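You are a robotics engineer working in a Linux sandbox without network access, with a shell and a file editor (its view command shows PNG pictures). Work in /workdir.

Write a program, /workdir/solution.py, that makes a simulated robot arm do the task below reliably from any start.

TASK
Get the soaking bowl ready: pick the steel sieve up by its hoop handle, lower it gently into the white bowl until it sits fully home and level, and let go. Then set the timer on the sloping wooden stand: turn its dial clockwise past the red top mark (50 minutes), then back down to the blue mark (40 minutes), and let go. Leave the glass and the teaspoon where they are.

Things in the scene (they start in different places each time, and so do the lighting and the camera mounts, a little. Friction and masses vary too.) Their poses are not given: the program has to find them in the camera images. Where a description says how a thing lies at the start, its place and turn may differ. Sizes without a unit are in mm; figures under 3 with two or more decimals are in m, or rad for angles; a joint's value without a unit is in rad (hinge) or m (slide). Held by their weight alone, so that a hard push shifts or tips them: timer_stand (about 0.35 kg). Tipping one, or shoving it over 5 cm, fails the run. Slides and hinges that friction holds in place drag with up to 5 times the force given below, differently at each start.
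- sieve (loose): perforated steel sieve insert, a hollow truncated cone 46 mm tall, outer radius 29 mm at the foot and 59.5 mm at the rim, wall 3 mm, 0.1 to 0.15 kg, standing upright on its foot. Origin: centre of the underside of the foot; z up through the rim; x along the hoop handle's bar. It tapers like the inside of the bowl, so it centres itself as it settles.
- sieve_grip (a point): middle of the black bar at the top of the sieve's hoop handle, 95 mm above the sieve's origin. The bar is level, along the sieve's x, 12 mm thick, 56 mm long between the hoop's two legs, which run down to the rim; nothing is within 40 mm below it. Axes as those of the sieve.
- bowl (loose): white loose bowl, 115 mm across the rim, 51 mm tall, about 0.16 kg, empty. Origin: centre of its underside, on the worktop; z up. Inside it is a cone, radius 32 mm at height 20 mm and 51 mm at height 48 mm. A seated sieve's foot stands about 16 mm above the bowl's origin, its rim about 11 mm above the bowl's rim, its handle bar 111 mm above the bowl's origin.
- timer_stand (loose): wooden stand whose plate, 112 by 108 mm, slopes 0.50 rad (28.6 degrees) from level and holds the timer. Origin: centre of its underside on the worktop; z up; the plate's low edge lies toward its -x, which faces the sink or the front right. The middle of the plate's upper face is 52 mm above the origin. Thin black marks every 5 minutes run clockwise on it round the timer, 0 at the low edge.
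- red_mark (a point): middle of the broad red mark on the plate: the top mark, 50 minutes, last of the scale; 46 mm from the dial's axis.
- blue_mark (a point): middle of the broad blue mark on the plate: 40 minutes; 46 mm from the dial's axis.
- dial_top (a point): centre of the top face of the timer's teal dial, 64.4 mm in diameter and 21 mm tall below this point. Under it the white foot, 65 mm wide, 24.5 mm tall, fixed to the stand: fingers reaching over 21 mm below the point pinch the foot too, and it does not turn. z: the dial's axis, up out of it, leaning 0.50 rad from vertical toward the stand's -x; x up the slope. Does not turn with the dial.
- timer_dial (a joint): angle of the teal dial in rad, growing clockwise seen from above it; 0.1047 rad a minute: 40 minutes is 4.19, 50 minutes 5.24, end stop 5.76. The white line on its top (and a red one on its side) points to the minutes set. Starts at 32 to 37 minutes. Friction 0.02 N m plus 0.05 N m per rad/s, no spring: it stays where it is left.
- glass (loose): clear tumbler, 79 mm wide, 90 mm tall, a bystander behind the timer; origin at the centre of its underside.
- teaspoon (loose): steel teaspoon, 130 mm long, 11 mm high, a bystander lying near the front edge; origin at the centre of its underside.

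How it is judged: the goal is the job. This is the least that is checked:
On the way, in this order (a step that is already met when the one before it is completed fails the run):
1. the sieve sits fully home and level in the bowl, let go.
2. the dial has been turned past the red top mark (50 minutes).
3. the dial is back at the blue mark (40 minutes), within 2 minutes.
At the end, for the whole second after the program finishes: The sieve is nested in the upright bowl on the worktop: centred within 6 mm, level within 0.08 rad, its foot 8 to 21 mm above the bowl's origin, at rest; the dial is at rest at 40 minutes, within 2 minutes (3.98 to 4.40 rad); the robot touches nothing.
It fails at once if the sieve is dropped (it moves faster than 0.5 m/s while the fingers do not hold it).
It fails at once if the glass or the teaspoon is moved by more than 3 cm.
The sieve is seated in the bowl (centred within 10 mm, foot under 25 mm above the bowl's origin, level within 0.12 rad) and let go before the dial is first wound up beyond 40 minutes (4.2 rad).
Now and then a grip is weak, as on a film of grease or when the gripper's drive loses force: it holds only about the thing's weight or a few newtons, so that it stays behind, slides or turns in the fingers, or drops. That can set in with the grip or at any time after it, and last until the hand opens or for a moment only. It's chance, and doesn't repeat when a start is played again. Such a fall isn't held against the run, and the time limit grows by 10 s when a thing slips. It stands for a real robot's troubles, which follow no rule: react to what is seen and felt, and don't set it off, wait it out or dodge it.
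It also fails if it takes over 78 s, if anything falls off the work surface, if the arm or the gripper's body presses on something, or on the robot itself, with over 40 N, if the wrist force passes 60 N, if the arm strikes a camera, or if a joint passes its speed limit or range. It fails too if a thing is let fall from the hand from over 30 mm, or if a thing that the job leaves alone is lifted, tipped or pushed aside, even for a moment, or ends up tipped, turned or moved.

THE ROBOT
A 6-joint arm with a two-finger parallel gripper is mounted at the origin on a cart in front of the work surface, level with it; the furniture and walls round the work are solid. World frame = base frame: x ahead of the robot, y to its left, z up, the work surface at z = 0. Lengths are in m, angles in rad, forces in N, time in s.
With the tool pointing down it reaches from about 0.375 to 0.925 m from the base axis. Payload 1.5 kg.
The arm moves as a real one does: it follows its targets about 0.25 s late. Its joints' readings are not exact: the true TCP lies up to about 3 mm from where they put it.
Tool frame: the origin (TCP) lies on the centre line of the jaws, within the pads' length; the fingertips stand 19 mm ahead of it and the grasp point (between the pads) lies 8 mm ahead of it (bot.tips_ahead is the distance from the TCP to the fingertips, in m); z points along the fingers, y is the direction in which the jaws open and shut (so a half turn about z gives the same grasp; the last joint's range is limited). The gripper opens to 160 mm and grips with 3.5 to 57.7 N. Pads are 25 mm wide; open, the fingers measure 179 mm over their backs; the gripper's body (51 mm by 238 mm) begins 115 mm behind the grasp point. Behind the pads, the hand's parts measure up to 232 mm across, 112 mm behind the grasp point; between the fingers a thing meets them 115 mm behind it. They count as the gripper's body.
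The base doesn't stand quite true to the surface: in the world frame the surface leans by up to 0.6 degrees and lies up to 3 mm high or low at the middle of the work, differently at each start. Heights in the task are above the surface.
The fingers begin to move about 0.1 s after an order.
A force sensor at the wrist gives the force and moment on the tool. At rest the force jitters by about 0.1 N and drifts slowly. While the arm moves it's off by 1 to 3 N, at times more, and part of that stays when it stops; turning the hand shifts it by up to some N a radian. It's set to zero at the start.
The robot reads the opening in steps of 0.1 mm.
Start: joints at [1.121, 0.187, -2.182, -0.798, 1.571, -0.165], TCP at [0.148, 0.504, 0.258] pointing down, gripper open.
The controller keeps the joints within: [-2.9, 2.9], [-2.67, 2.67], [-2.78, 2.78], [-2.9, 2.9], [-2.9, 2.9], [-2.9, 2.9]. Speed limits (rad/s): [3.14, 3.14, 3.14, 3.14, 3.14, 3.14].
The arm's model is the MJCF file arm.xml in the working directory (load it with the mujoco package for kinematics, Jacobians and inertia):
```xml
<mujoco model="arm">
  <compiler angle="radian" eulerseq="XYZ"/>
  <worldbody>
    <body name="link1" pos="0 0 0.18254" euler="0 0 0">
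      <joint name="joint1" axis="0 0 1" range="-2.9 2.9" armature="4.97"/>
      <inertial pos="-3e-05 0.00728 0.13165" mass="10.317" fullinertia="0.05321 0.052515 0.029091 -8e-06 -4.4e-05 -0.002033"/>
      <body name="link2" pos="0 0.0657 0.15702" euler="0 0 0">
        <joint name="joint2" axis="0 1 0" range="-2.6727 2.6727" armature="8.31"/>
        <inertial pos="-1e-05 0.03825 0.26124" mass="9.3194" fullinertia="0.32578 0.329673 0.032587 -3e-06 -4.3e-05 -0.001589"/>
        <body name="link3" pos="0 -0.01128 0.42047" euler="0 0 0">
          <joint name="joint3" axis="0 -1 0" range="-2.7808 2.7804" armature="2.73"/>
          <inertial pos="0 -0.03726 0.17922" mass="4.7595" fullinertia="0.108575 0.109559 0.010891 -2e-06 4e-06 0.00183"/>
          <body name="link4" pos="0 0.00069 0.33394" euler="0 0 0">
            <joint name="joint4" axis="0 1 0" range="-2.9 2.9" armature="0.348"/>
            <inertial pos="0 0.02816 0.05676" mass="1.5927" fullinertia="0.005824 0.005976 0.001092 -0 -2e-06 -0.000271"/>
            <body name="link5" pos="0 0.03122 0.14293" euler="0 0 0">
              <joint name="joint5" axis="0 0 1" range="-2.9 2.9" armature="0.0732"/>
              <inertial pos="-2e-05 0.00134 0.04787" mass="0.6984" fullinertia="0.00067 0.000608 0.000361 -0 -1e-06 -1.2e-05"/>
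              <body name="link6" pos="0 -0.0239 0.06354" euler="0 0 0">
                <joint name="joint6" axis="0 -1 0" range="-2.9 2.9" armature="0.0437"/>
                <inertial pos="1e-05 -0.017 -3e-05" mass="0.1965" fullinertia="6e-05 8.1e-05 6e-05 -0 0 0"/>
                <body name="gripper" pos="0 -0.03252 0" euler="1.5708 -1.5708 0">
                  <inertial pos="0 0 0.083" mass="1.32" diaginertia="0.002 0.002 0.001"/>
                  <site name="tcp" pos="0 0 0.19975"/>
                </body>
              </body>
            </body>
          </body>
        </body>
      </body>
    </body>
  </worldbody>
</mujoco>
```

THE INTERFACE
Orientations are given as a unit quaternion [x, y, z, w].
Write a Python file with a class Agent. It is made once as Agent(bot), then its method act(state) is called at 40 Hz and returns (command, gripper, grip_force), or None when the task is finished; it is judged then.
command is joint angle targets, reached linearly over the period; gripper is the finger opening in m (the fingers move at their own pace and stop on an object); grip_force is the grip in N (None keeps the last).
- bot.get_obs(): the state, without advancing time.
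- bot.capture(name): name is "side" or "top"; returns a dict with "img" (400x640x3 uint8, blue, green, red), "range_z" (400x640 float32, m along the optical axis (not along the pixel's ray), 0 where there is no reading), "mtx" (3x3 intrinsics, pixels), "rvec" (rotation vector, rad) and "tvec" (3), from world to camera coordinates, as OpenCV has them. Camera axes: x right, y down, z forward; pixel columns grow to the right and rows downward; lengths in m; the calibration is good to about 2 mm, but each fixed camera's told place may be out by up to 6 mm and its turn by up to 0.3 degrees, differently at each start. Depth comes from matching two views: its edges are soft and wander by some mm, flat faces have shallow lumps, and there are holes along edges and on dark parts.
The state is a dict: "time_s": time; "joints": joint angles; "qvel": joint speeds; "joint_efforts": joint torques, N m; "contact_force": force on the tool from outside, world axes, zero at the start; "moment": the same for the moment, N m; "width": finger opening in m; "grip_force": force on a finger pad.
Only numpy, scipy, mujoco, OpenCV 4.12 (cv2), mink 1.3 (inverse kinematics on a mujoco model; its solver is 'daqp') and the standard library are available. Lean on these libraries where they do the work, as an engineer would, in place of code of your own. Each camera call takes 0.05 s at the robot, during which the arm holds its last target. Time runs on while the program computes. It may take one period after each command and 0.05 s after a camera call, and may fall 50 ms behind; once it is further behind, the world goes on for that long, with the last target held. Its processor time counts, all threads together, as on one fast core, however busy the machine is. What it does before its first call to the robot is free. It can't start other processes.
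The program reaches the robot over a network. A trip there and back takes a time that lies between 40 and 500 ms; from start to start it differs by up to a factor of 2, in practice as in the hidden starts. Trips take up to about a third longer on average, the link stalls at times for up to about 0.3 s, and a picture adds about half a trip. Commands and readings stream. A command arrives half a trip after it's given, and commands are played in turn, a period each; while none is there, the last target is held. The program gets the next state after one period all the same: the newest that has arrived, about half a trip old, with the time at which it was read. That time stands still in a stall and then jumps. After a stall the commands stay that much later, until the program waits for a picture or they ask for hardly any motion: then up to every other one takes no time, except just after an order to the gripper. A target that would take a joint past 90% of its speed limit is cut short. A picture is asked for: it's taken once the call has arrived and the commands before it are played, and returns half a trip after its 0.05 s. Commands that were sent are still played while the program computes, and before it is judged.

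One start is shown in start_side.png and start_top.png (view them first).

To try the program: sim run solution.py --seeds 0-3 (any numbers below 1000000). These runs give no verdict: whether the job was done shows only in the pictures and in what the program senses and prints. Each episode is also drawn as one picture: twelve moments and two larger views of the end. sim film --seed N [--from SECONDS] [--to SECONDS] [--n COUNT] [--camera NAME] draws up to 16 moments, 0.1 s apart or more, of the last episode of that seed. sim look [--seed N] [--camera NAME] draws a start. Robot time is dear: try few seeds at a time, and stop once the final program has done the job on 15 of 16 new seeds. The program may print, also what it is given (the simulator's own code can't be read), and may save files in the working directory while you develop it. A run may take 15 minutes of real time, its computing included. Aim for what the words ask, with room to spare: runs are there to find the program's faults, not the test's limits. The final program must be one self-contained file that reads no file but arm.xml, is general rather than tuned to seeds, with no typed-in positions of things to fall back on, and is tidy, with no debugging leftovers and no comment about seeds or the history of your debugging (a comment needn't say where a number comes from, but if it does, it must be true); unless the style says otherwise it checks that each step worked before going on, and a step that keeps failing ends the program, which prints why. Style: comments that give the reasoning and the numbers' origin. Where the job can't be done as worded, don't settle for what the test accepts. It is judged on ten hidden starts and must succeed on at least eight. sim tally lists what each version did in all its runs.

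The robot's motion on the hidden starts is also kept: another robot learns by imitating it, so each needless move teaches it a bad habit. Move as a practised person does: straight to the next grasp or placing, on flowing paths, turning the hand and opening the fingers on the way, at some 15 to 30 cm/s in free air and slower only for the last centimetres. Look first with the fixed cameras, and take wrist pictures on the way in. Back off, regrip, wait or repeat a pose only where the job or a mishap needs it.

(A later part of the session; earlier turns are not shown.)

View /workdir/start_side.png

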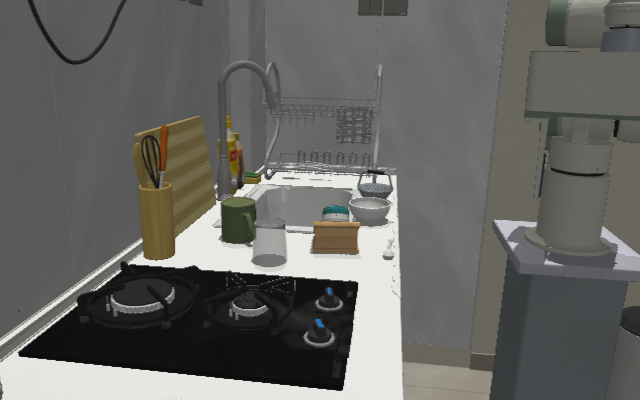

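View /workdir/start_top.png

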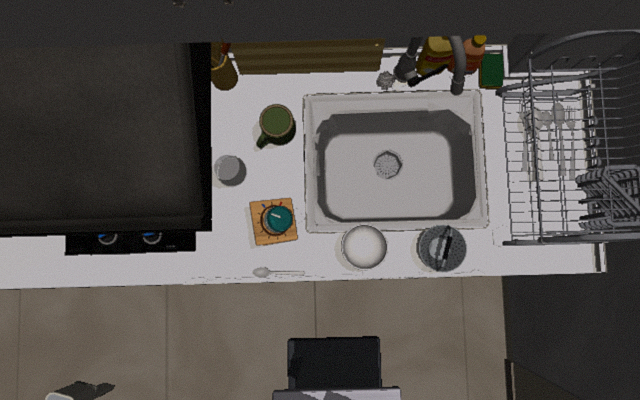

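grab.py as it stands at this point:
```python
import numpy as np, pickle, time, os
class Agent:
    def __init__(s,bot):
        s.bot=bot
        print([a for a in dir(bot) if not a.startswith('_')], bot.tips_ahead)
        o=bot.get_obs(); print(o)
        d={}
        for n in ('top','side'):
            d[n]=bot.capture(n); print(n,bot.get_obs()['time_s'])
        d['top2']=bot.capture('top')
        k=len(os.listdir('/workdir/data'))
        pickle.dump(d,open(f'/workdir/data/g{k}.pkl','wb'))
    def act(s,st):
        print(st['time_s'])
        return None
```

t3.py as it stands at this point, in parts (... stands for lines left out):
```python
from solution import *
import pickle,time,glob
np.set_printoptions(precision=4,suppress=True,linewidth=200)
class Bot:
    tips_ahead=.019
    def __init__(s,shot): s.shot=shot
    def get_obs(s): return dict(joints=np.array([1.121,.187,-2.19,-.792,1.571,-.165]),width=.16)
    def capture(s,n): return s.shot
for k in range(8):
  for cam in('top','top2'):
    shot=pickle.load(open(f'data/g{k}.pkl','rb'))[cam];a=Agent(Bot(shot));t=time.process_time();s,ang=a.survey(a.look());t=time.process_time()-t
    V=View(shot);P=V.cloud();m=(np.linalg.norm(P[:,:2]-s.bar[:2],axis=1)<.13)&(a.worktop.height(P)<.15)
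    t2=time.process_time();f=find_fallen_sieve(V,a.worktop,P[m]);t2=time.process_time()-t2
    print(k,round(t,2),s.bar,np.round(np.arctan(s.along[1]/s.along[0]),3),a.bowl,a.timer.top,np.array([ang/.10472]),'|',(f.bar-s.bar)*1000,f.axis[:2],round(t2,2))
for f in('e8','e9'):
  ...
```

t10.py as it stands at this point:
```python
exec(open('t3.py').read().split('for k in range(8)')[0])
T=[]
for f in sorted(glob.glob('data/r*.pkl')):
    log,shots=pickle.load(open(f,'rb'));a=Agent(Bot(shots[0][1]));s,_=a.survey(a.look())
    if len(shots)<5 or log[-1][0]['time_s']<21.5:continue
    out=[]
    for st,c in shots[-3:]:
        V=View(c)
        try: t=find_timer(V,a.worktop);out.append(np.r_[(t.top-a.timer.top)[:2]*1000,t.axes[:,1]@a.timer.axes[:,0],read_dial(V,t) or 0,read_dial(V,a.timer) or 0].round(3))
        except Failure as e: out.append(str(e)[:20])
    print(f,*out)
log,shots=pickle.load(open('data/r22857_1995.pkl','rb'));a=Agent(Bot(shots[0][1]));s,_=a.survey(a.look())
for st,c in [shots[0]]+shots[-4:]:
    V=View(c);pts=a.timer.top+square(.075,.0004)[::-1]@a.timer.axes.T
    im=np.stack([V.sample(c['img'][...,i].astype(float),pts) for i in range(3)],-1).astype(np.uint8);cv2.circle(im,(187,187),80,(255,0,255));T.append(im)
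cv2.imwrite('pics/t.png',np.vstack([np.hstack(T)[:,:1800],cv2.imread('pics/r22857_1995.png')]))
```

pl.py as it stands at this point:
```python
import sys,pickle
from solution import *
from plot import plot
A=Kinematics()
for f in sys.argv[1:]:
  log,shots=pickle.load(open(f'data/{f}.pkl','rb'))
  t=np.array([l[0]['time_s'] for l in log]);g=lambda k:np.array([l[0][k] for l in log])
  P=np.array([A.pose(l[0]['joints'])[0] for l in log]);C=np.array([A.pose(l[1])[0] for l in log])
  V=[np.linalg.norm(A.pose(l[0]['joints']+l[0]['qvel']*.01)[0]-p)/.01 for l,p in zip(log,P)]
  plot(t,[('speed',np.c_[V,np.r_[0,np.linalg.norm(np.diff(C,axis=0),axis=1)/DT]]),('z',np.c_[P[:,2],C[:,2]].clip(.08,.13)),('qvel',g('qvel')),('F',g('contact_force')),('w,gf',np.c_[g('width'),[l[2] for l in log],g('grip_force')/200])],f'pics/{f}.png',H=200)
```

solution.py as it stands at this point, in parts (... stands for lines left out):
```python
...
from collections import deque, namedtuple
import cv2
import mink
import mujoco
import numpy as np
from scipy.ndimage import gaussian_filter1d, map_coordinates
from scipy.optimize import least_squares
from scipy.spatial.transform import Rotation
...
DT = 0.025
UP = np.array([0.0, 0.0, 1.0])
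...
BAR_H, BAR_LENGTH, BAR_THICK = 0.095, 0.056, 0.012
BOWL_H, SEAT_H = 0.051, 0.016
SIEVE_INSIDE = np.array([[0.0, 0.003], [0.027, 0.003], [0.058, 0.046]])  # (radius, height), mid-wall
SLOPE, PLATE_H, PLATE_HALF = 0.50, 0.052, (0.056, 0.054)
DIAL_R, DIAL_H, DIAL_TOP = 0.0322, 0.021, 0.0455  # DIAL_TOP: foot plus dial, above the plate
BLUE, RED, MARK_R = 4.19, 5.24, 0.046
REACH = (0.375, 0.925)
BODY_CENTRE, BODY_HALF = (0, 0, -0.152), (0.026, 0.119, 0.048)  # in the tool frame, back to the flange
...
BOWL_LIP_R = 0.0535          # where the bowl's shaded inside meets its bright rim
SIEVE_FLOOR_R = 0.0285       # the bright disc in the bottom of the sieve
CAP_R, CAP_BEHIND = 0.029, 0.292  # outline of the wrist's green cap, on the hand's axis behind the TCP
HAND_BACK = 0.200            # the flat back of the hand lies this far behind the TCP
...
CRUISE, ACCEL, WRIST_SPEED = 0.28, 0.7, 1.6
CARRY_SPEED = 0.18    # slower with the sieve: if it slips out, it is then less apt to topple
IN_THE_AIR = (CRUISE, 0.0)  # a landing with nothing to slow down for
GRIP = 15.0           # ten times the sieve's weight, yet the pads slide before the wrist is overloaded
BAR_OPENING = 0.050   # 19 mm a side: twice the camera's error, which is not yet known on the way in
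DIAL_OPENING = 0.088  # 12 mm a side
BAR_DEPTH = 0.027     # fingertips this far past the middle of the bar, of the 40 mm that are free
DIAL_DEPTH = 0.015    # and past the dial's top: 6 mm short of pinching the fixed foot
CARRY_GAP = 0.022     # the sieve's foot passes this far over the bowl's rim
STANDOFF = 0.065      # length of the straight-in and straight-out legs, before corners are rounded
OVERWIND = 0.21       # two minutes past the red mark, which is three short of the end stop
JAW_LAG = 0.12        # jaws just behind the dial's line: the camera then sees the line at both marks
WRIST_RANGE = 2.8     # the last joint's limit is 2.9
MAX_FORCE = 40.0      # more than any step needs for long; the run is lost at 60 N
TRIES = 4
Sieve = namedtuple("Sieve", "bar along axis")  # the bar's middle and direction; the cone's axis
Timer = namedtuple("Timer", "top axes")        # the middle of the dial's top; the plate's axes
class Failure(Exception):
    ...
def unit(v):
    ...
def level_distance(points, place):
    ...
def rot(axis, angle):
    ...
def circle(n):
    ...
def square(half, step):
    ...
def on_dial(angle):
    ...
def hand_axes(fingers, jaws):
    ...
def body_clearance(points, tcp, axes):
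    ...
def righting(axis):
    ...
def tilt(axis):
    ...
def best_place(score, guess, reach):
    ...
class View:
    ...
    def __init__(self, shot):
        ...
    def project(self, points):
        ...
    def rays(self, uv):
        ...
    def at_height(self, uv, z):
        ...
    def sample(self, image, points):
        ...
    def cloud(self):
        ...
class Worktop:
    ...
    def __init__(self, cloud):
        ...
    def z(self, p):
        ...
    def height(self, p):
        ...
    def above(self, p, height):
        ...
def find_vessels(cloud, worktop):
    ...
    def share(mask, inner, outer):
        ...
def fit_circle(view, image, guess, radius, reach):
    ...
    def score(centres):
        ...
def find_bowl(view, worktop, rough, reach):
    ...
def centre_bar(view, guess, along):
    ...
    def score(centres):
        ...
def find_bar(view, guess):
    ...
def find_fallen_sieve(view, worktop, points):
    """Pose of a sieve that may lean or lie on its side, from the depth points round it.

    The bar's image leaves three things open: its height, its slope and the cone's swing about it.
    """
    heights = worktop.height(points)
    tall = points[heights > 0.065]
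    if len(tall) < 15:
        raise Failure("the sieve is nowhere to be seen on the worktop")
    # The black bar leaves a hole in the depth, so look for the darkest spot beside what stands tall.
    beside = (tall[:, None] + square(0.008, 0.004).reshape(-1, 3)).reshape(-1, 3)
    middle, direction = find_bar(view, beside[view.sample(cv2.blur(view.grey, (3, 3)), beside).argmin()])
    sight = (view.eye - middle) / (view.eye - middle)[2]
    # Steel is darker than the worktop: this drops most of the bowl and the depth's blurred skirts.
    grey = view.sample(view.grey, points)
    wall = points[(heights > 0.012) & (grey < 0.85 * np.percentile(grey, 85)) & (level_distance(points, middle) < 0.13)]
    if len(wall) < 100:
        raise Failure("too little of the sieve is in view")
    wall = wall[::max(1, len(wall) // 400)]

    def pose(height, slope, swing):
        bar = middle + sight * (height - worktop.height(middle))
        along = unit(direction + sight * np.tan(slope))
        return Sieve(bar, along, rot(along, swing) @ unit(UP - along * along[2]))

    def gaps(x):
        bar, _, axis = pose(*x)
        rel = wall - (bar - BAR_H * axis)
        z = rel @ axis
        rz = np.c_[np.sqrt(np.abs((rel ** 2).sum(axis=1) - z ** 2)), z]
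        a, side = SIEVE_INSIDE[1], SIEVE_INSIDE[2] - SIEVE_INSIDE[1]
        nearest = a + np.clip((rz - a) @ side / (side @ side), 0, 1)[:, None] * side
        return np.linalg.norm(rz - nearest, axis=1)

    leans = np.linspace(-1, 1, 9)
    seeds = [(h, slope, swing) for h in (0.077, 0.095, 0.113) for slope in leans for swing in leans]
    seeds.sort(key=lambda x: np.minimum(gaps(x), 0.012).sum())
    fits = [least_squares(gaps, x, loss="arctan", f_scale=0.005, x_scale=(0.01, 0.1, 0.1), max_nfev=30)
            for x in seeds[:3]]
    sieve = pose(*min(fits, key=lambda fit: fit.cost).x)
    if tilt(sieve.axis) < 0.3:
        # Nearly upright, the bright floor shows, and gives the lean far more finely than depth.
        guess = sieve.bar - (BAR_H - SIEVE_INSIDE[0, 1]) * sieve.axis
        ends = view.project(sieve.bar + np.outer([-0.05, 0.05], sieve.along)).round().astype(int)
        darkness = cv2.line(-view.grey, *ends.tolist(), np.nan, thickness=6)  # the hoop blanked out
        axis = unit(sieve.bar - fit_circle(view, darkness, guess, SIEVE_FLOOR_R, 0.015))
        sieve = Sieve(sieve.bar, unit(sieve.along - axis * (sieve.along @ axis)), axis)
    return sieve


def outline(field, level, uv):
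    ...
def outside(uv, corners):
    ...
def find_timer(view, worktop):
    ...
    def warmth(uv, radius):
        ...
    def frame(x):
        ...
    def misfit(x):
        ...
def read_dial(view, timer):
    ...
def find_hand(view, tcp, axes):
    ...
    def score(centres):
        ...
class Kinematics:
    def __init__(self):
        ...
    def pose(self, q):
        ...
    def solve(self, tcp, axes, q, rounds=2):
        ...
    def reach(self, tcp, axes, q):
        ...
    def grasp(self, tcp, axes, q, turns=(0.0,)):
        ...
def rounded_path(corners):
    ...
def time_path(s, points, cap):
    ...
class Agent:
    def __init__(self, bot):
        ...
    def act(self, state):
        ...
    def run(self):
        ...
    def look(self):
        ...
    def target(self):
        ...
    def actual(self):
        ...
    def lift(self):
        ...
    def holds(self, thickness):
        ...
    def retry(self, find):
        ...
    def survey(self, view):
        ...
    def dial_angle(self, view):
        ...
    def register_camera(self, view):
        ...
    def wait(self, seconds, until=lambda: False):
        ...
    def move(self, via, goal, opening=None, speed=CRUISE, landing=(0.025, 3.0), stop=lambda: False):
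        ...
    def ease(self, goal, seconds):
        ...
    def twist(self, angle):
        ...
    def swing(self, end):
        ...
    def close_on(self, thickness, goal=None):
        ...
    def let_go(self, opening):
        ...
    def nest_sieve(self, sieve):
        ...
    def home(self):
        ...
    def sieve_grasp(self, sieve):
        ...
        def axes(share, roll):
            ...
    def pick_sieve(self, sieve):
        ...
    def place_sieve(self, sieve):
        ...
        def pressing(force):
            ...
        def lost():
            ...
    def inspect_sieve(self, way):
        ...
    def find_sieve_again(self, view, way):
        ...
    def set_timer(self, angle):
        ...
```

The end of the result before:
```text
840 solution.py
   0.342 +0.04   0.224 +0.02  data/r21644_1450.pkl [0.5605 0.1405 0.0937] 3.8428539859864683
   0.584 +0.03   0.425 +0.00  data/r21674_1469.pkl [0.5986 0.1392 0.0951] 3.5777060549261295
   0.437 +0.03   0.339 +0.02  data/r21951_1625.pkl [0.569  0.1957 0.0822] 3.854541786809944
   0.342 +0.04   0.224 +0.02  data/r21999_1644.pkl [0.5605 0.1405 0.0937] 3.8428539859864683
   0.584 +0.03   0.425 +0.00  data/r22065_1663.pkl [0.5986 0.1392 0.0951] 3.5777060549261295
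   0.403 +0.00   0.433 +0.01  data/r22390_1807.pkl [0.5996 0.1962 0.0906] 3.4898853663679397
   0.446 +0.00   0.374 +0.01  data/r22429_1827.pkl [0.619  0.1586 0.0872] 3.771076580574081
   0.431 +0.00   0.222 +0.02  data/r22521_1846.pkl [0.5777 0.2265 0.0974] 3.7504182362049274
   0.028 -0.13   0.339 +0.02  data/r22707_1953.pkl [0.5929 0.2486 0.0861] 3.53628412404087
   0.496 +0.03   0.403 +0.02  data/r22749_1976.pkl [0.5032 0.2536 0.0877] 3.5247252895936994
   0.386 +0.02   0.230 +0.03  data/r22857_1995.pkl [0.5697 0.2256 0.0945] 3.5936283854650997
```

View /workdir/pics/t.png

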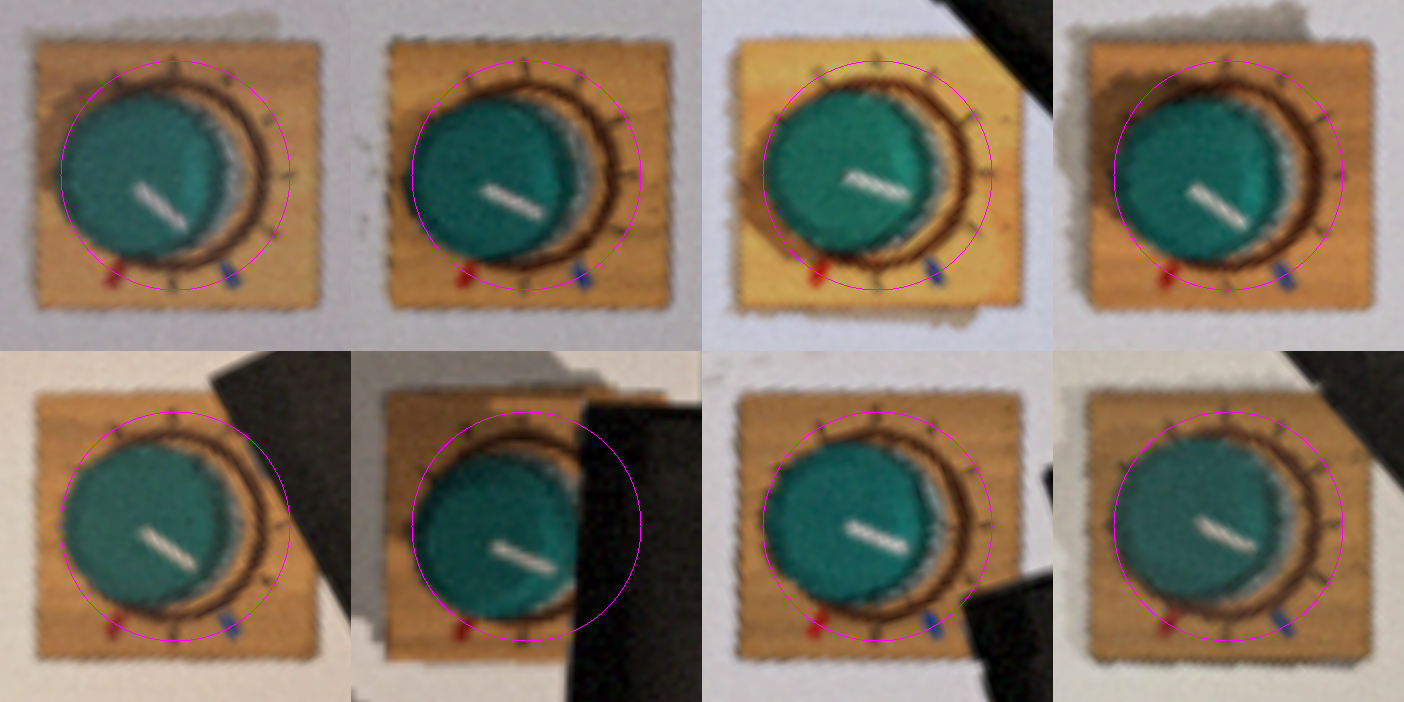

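```bash
cd /workdir; time sim look --seed 100 --camera top; ls -t pics | head -3; grep -n "^def \|^class \|    def " solution.py
```

```text
picture: /workdir/pics/look_1.png
look_1.png
t.png
r22857_1995.png
60:class Failure(Exception):
66:def unit(v):
70:def level_distance(points, place):
74:def rot(axis, angle):
78:def circle(n):
83:def square(half, step):
90:def on_dial(angle):
95:def hand_axes(fingers, jaws):
99:def body_clearance(points, tcp, axes):
105:def righting(axis):
110:def tilt(axis):
114:def best_place(score, guess, reach):
125:class View:
128:    def __init__(self, shot):
141:    def project(self, points):
145:    def rays(self, uv):
148:    def at_height(self, uv, z):
152:    def sample(self, image, points):
156:    def cloud(self):
161:class Worktop:
164:    def __init__(self, cloud):
176:    def z(self, p):
179:    def height(self, p):
182:    def above(self, p, height):
186:def find_vessels(cloud, worktop):
198:    def share(mask, inner, outer):
215:def fit_circle(view, image, guess, radius, reach):
217:    def score(centres):
224:def find_bowl(view, worktop, rough, reach):
229:def centre_bar(view, guess, along):
236:    def score(centres):
242:def find_bar(view, guess):
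265:def find_fallen_sieve(view, worktop, points):
285:    def pose(height, slope, swing):
290:    def gaps(x):
315:def outline(field, level, uv):
324:def outside(uv, corners):
332:def find_timer(view, worktop):
338:    def warmth(uv, radius):
355:    def frame(x):
358:    def misfit(x):
380:def read_dial(view, timer):
397:def find_hand(view, tcp, axes):
410:    def score(centres):
420:class Kinematics:
421:    def __init__(self):
427:    def pose(self, q):
433:    def solve(self, tcp, axes, q, rounds=2):
441:    def reach(self, tcp, axes, q):
451:    def grasp(self, tcp, axes, q, turns=(0.0,)):
464:def rounded_path(corners):
481:def time_path(s, points, cap):
497:class Agent:
498:    def __init__(self, bot):
512:    def act(self, state):
528:    def run(self):
535:    def look(self):
540:    def target(self):
543:    def actual(self):
546:    def lift(self):
550:    def holds(self, thickness):
553:    def retry(self, find):
562:    def survey(self, view):
577:    def dial_angle(self, view):
583:    def register_camera(self, view):
593:    def wait(self, seconds, until=lambda: False):
600:    def move(self, via, goal, opening=None, speed=CRUISE, landing=(0.025, 3.0), stop=lambda: False):
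627:    def ease(self, goal, seconds):
634:    def twist(self, angle):
638:    def swing(self, end):
647:    def close_on(self, thickness, goal=None):
660:    def let_go(self, opening):
667:    def nest_sieve(self, sieve):
685:    def home(self):
689:    def sieve_grasp(self, sieve):
696:        def axes(share, roll):
716:    def pick_sieve(self, sieve):
731:    def place_sieve(self, sieve):
742:        def pressing(force):
745:        def lost():
769:    def inspect_sieve(self, way):
780:    def find_sieve_again(self, view, way):
798:    def set_timer(self, angle):

real	0m4.641s
user	0m0.045s
sys	0m0.013s
```

```bash
cd /workdir; mkdir -p looks; for s in $(seq 100 159); do p=$(sim look --seed $s --camera top | sed 's/picture: //'); mv $p looks/$s.png; done; python - <<'E'
import cv2,numpy as np
T=[]
for s in range(100,160):
    im=cv2.imread(f'/workdir/looks/{s}.png');im=cv2.resize(im,(640,400)) if im.shape[1]!=640 else im
    c=cv2.resize(im[160:280,180:300],None,fx=1.6,fy=1.6,interpolation=cv2.INTER_CUBIC);cv2.putText(c,str(s),(130,20),0,.6,(0,0,255),2);T.append(c)
print(im.shape)
cv2.imwrite('/workdir/pics/t.png',np.vstack([np.hstack(T[i:i+10]) for i in range(0,60,10)]))
E
```

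View /workdir/pics/t.png

```text
(400, 640, 3)
```

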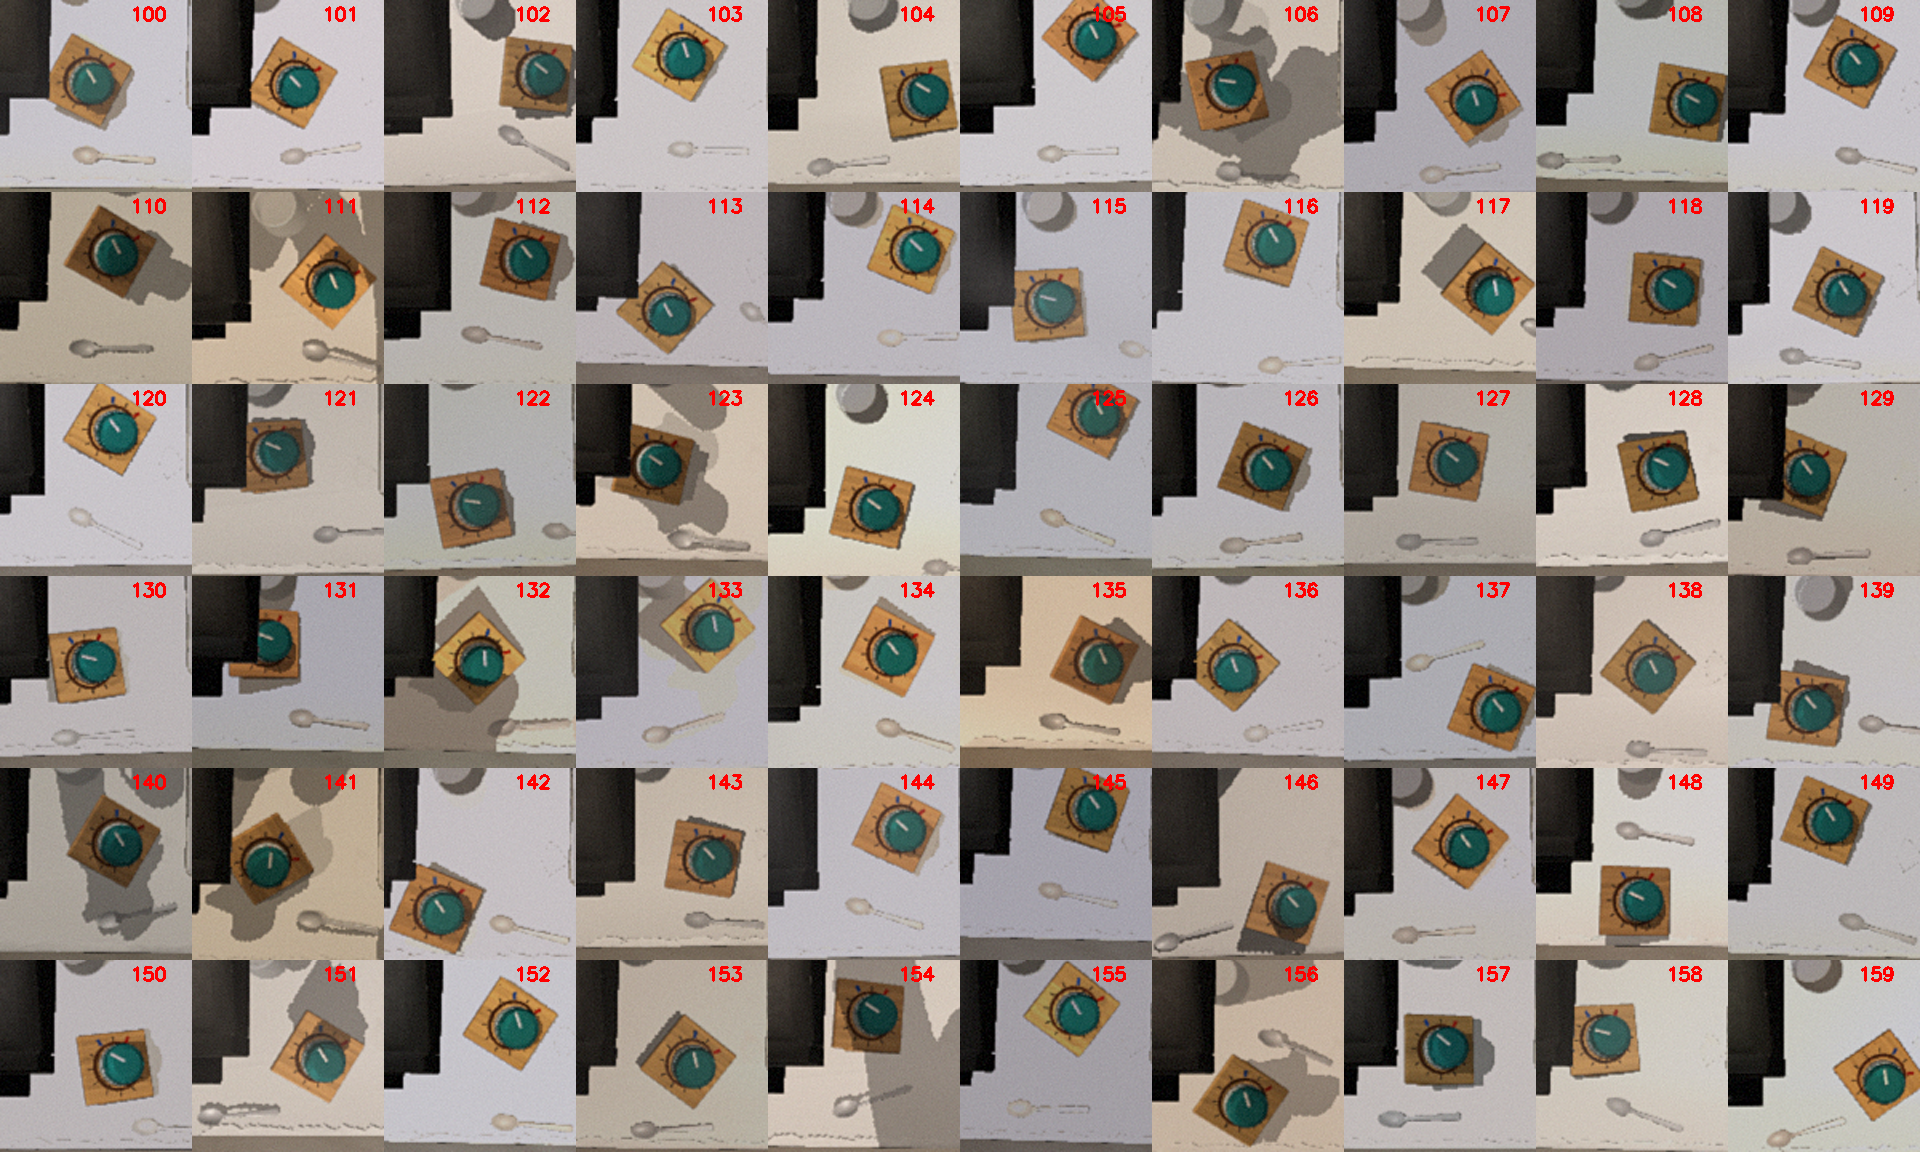

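```bash
cd /workdir; cat > grab.py <<'E'
import pickle, os
class Agent:
    def __init__(s,bot):
        n=os.getpid();pickle.dump(bot.capture('top'),open(f'/workdir/data/h{n}.pkl','wb'));print('h%d'%n)
    def act(s,st): return None
E
for r in 104-106 110-111 115 121 123 129 131-132 135 137 140-142 146 148 154 156; do sim run grab.py --seeds $r | grep -E '^seed.*ran|h[0-9]+' | paste - - | awk '{print $2,$NF}'; done | tr -d : > hard.txt; cat hard.txt | tr '\n' ' '
python - <<'E'
exec(open('rep.py').read())
rep('''    def cloud(self):
''','''    def hidden(self, z):
        """Pixels on or beside things above height z, such as the cooker hood or the hand."""
        v, u = np.indices(self.depth.shape)
        top = self.eye[2] + self.rays(np.stack([u, v], axis=-1))[..., 2] * self.depth
        # Holes in the depth come out as high as the camera: the broad ones are at such things' edges.
        high = cv2.morphologyEx((top > z).astype(np.uint8), cv2.MORPH_OPEN, np.ones((5, 5), np.uint8))
        return cv2.dilate(high, np.ones((7, 7), np.uint8)) > 0

    def cloud(self):
''')
cut("def outline(","def outside(",'''def outline(field, level, uv, hidden):
    """Sub-pixel outline of the biggest patch near pixel uv in which field exceeds level, where not hidden."""
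    half, zoom = 45, 3
    u, v = np.maximum(np.round(uv).astype(int) - half, 0)
    crop = cv2.resize(field[v:v + 2 * half, u:u + 2 * half], None, fx=zoom, fy=zoom)
    contours, _ = cv2.findContours((crop > level).astype(np.uint8), cv2.RETR_EXTERNAL, cv2.CHAIN_APPROX_NONE)
    edge = (max(contours, key=cv2.contourArea)[::3, 0] + 0.5) / zoom - 0.5 + (u, v)
    edge = edge[~hidden[tuple(edge.round().astype(int).T[::-1])]]
    if len(edge) < 20:
        raise Failure("too much of the timer is hidden")
    return edge


''')
cut("def find_timer","def read_dial",'''def find_timer(view, worktop):
    """Fit the plate's and the dial's outlines, and check the fit against the coloured marks."""
    mask = cv2.morphologyEx((view.teal > 0.07).astype(np.uint8), cv2.MORPH_OPEN, np.ones((5, 5), np.uint8))
    _, _, stats, centres = cv2.connectedComponentsWithStats(mask)
    rough_z = worktop.middle[2] + PLATE_H + 0.033  # half way up the dial

    def warmth(uv, radius):  # the upper quartile, as half of the ring may be hidden
        return np.percentile(view.sample(view.warm, view.at_height(uv, rough_z) + circle(36) * radius), 75)

    # The dial is the biggest teal patch with wood round it.
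    patches = [(area, uv) for area, uv in zip(stats[1:, cv2.CC_STAT_AREA], centres[1:])
               if area > 150 and warmth(uv, 0.047) > warmth(uv, 0.11) + 0.06]
    if not patches:
        raise Failure("cannot find the timer")
    uv = max(patches, key=lambda patch: patch[0])[1]
    dial = view.at_height(uv, rough_z)
    hidden = view.hidden(rough_z + 0.04)
    teal_level = np.median(view.sample(view.teal, dial + square(0.018, 0.003))) / 2
    wood_level = 0.4 * warmth(uv, 0.047) + 0.6 * warmth(uv, 0.11)  # low enough for wood in shadow
    dial_edge = outline(view.teal, teal_level, uv, hidden)
    plate_edge = outline(np.where(view.teal > teal_level, 1, view.warm), wood_level, uv, hidden)
    z = worktop.z(dial) + PLATE_H
    plate = np.array([[x * PLATE_HALF[0], y * PLATE_HALF[1], dz]
                      for x in (-1, 1) for y in (-1, 1) for dz in (0, -0.006)])
    drum = np.vstack([circle(24) * DIAL_R + UP * h for h in (DIAL_TOP - DIAL_H, DIAL_TOP)])

    def frame(x):
        return np.array([x[0], x[1], z]), rot(UP, x[2]) @ rot([0, 1, 0], -SLOPE)

    def misfit(x):
        # x[3:] let each outline lie evenly in or out: thresholds and rounded edges shrink them.
        origin, axes = frame(x)
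        return np.r_[outside(plate_edge, view.project(origin + plate @ axes.T)) - x[3],
                     outside(dial_edge, view.project(origin + drum @ axes.T)) - x[4]]

    def shows_mark(origin, axes, colour, angle):
        offsets = np.linspace(-0.25, 0.25, 51)
        radii = MARK_R + np.array([[-0.001], [0.001], [0.003]])  # the dial can hide a mark's inner end
        profile = view.sample(colour, origin + (on_dial(angle + offsets)[:, None] * radii) @ axes.T).mean(axis=1)
        return profile.max() - np.median(profile) > 0.08 and abs(offsets[profile.argmax()]) < 0.1

    # Try every turn of the stand; the plate's middle is uphill of the leaning dial's.
    lean = (DIAL_TOP - DIAL_H / 2) * np.sin(SLOPE)
    starts = [(dial[0] + lean * np.cos(yaw), dial[1] + lean * np.sin(yaw), yaw, 0, -1)
              for yaw in np.arange(0, 2 * np.pi, 0.25)]
    for start in sorted(starts, key=lambda x: np.abs(misfit(x)).mean())[:4]:
        origin, axes = frame(least_squares(misfit, start, loss="cauchy", f_scale=0.4, max_nfev=25,
                                           x_scale=(0.002, 0.002, 0.05, 1, 1)).x)
        # The plate's long edges give the scale's turn more finely than the marks, which only confirm it.
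        if shows_mark(origin, axes, view.red, RED) or shows_mark(origin, axes, -view.warm, BLUE):
            return Timer(origin + DIAL_TOP * axes[:, 2], axes)
    raise Failure("the timer's marks are not where its plate's outline puts them")


''')
cut('''    # The black bar leaves a hole''','''    sight =''','''    # The black bar leaves a hole in the depth, so take the darkest spot round what stands tall.
    around = (np.median(tall, axis=0) + square(0.11, 0.002)).reshape(-1, 3)
    middle, direction = find_bar(view, around[view.sample(cv2.blur(view.grey, (3, 3)), around).argmin()])
''')
save()
E
cat > t12.py <<'E'
exec(open('t3.py').read().split('for k in range(8)')[0])
L=[(l.split()[0],pickle.load(open(f'data/{l.split()[1]}.pkl','rb'))) for l in open('hard.txt')]
L+=[(f[5:11],pickle.load(open(f,'rb'))[1][0][1]) for f in ('data/r22707_1953.pkl','data/r22749_1976.pkl','data/r22857_1995.pkl','data/r22521_1846.pkl')]
T=[];B=[]
for n,c in L:
    a=Agent(Bot(c));t=time.process_time()
    try: s,ang=a.survey(a.look())
    except Failure as e: print(n,'FAIL',e);continue
    t=time.process_time()-t;V=View(c);P=V.cloud();f=find_fallen_sieve(V,a.worktop,P[(level_distance(P,s.bar)<.1)&(a.worktop.height(P)<.15)])
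    print(n,'%.2f'%t,a.timer.top,'yaw %.2f'%np.arctan2(a.timer.axes[1,0],a.timer.axes[0,0]),'min %.1f'%(ang/.10472),s.bar[:2],'%.2f'%np.arctan(s.along[1]/s.along[0]),a.bowl[:2],'tilt %.3f'%tilt(f.axis))
    R=a.timer.axes;o=a.timer.top-R[:,2]*DIAL_TOP
    im=cv2.resize(c['img'],None,fx=4,fy=4,interpolation=cv2.INTER_CUBIC)
    M=np.vstack([o+np.array([[x*.056,y*.054,0] for x in(-1,0,1) for y in(-1,0,1) if x or y])@R.T,a.timer.top+circle(16)*.0322@R.T,a.timer.top+np.outer([0,.015,.03],R@on_dial(ang)),o+.046*on_dial(np.array([BLUE,RED]))@R.T,a.bowl+UP*.051+circle(24)*.0535,s.bar+np.outer([-.028,0,.028],s.along)])
    for p in V.project(M): cv2.circle(im,tuple(((p+.5)*4).astype(int).tolist()),2,(255,0,255),-1)
    T.append(cv2.getRectSubPix(im,(260,260),tuple((V.project(o)*4).tolist())));B.append(np.vstack([cv2.getRectSubPix(im,(220,220),tuple((V.project(p)*4).tolist())) for p in(a.bowl+UP*.05,s.bar)]))
for X,f in((T,'t'),(B,'s')):
    X+=[X[0]*0]*(-len(X)%7);cv2.imwrite(f'pics/{f}.png',np.vstack([np.hstack(X[i:i+7]) for i in range(0,len(X),7)]))
E
OMP_NUM_THREADS=1 python t12.py
```

View /workdir/pics/t.png

View /workdir/pics/s.png

```text
104 h2906 105 h2909 106 h2908 110 h2939 111 h2938 115 h2961 121 h2976 123 h2991 129 h3006 131 h3022 132 h3023 135 h3045 137 h3060 140 h3079 141 h3078 142 h3077 146 h3108 148 h3123 154 h3138 156 h3153 104 FAIL the timer's marks are not where its plate's outline puts them
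105 FAIL the timer's marks are not where its plate's outline puts them
106 FAIL the timer's marks are not where its plate's outline puts them
110 FAIL the timer's marks are not where its plate's outline puts them
111 FAIL the timer's marks are not where its plate's outline puts them
115 FAIL the timer's marks are not where its plate's outline puts them
121 FAIL the timer's marks are not where its plate's outline puts them
123 FAIL the timer's marks are not where its plate's outline puts them
129 FAIL the timer's marks are not where its plate's outline puts them
131 FAIL the timer's marks are not where its plate's outline puts them
132 FAIL the timer's marks are not where its plate's outline puts them
135 FAIL the timer's marks are not where its plate's outline puts them
137 FAIL the timer's marks are not where its plate's outline puts them
140 FAIL the timer's marks are not where its plate's outline puts them
141 FAIL the timer's marks are not where its plate's outline puts them
142 FAIL the timer's marks are not where its plate's outline puts them
146 FAIL the timer's marks are not where its plate's outline puts them
148 FAIL the timer's marks are not where its plate's outline puts them
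154 FAIL the timer's marks are not where its plate's outline puts them
156 FAIL the timer's marks are not where its plate's outline puts them
r22707 FAIL the timer's marks are not where its plate's outline puts them
r22749 FAIL cannot read the dial
r22857 FAIL the timer's marks are not where its plate's outline puts them
r22521 FAIL the timer's marks are not where its plate's outline puts them
Traceback (most recent call last):
  File "/workdir/t12.py", line 17, in <module>
    X+=[X[0]*0]*(-len(X)%7);cv2.imwrite(f'pics/{f}.png',np.vstack([np.hstack(X[i:i+7]) for i in range(0,len(X),7)]))
        ~^^^
IndexError: list index out of range
```

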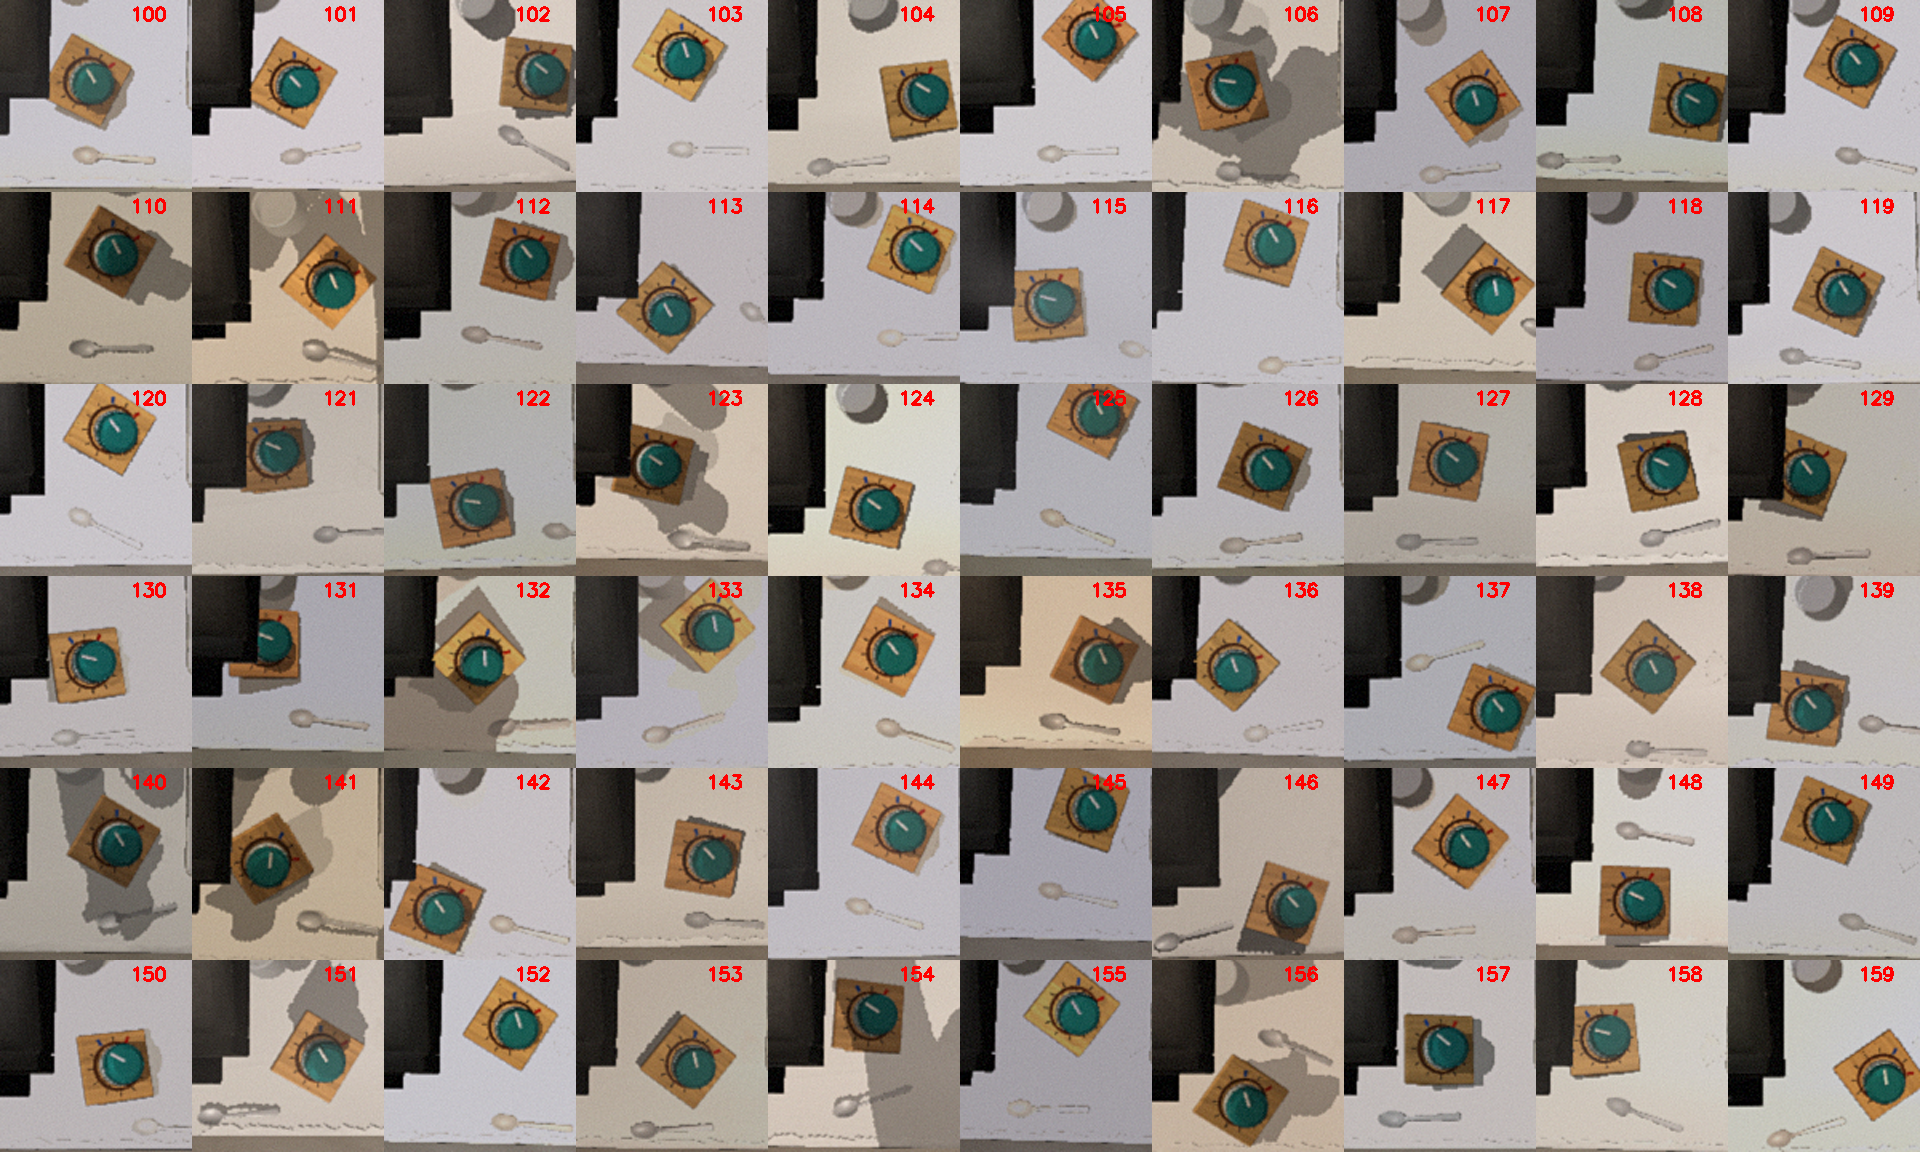

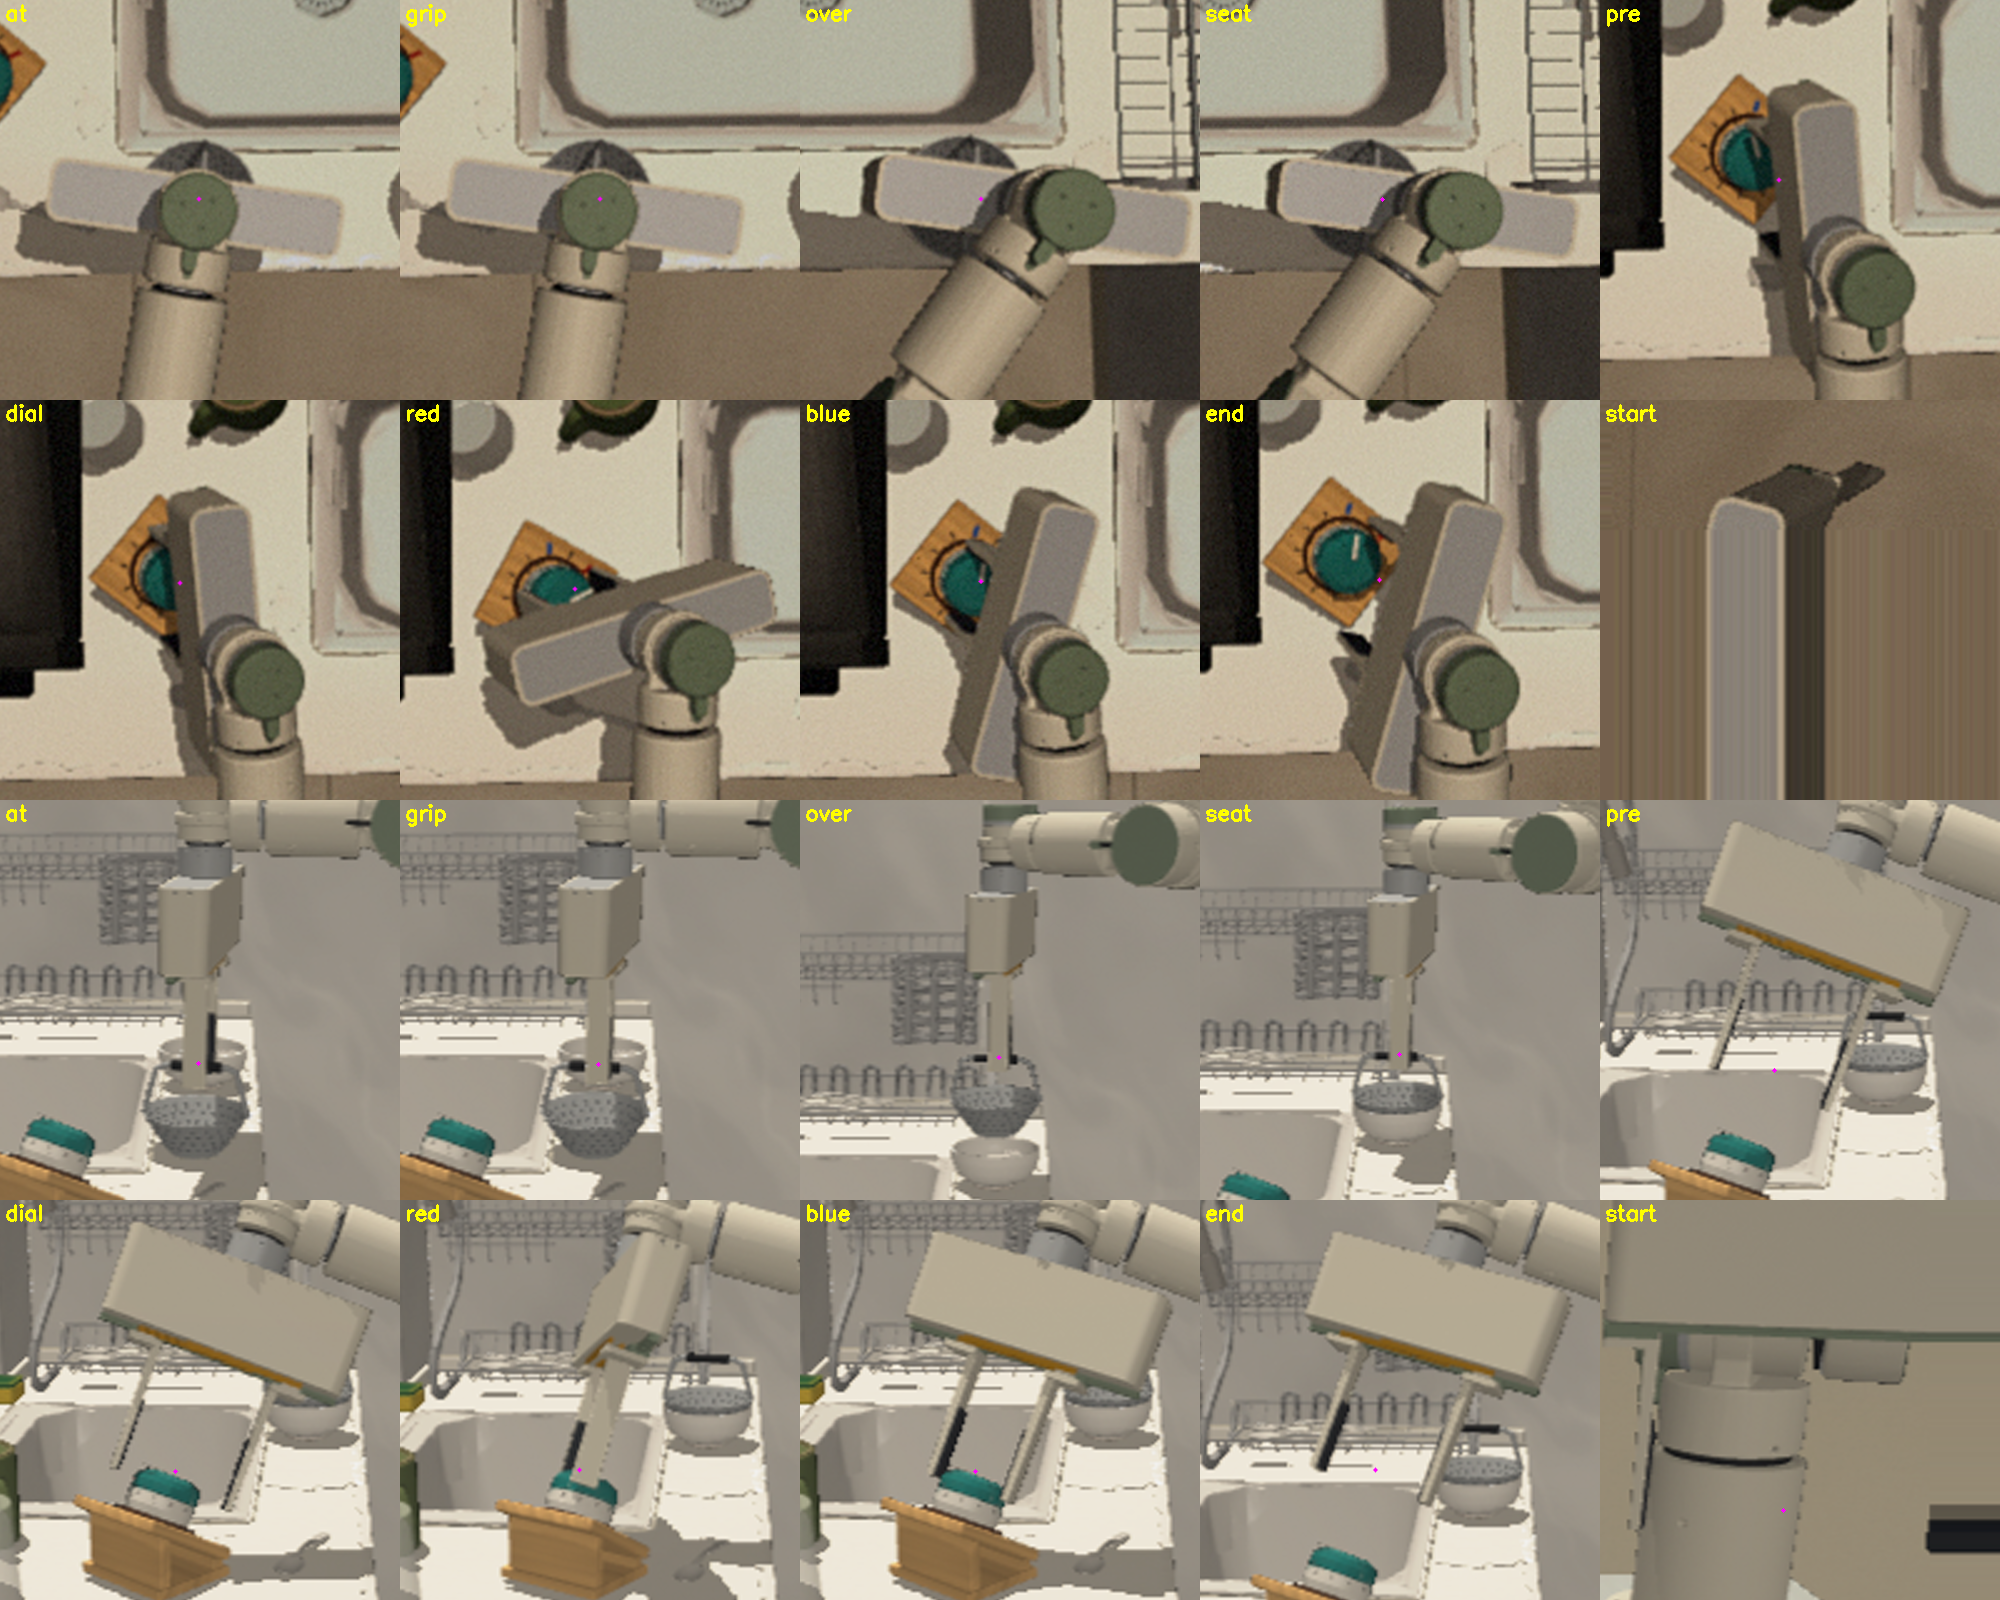

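```bash
cd /workdir; cat > t13.py <<'E'
src=open('solution.py').read().replace("    hidden = view.hidden(rough_z + 0.04)\n","    hidden = view.hidden(rough_z + 0.04);print([(a,u.round(),round(warmth(u,.047),2),round(warmth(u,.11),2)) for a,u in patches],hidden.mean())\n").replace("        # The plate's long edges","        print(np.round(start,3),origin,axes[:,0],len(plate_edge),len(dial_edge))\n        # The plate's long edges")
exec(src)
exec(open('t3.py').read().split('for k in range(8)')[0].replace('from solution import *',''))
for l in list(open('hard.txt'))[:3]:
    a=Agent(Bot(pickle.load(open(f'data/{l.split()[1]}.pkl','rb'))))
    try:a.survey(a.look())
    except Failure as e:print(e)
E
python t13.py
```

```text
[(np.int32(651), array([502.,  63.]), np.float32(0.33), np.float32(0.04)), (np.int32(475), array([280., 219.]), np.float32(0.26), np.float32(0.04))] 0.383296875
[ 0.938 -0.399  0.5    0.    -1.   ] [ 0.9309 -0.4062  0.0478] [0.8702 0.1135 0.4794] 108 96
[ 0.932 -0.393  1.     0.    -1.   ] [ 0.926  -0.3998  0.0478] [0.0339 0.8769 0.4794] 108 96
[ 0.936 -0.396  0.75   0.    -1.   ] [ 0.9309 -0.4062  0.0478] [0.8702 0.1138 0.4794] 108 96
[ 0.929 -0.392  1.25   0.    -1.   ] [ 0.926  -0.3998  0.0478] [0.0339 0.8769 0.4794] 108 96
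the timer's marks are not where its plate's outline puts them
[(np.int32(614), array([496.,  62.]), np.float32(0.3), np.float32(0.04)), (np.int32(478), array([264., 184.]), np.float32(0.27), np.float32(0.0))] 0.41207421875
[ 0.942 -0.386  1.     0.    -1.   ] [ 0.9356 -0.3921  0.0555] [0.0551 0.8759 0.4794] 101 93
[ 0.939 -0.385  1.25   0.    -1.   ] [ 0.9356 -0.3921  0.0555] [0.0551 0.8759 0.4794] 101 93
[ 0.946 -0.389  0.75   0.    -1.   ] [ 0.95   -0.4084  0.0555] [0.863  0.1591 0.4794] 101 93
[ 0.948 -0.392  0.5    0.    -1.   ] [ 0.94   -0.3986  0.0555] [0.8724 0.0952 0.4794] 101 93
the timer's marks are not where its plate's outline puts them
[(np.int32(607), array([489.,  80.]), np.float32(0.33), np.float32(0.04)), (np.int32(487), array([232., 213.]), np.float32(0.27), np.float32(0.05))] 0.43333984375
[ 0.931 -0.398  1.25   0.    -1.   ] [ 0.9268 -0.4052  0.054 ] [0.08   0.8739 0.4794] 110 95
[ 0.934 -0.4    1.     0.    -1.   ] [ 0.9268 -0.4052  0.054 ] [0.08   0.8739 0.4794] 110 95
[ 0.94  -0.406  0.5    0.    -1.   ] [ 0.9333 -0.414   0.054 ] [0.875  0.0678 0.4794] 110 95
[ 0.938 -0.403  0.75   0.    -1.   ] [ 0.9389 -0.4185  0.054 ] [0.7979 0.3654 0.4794] 110 95
the timer's marks are not where its plate's outline puts them
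```

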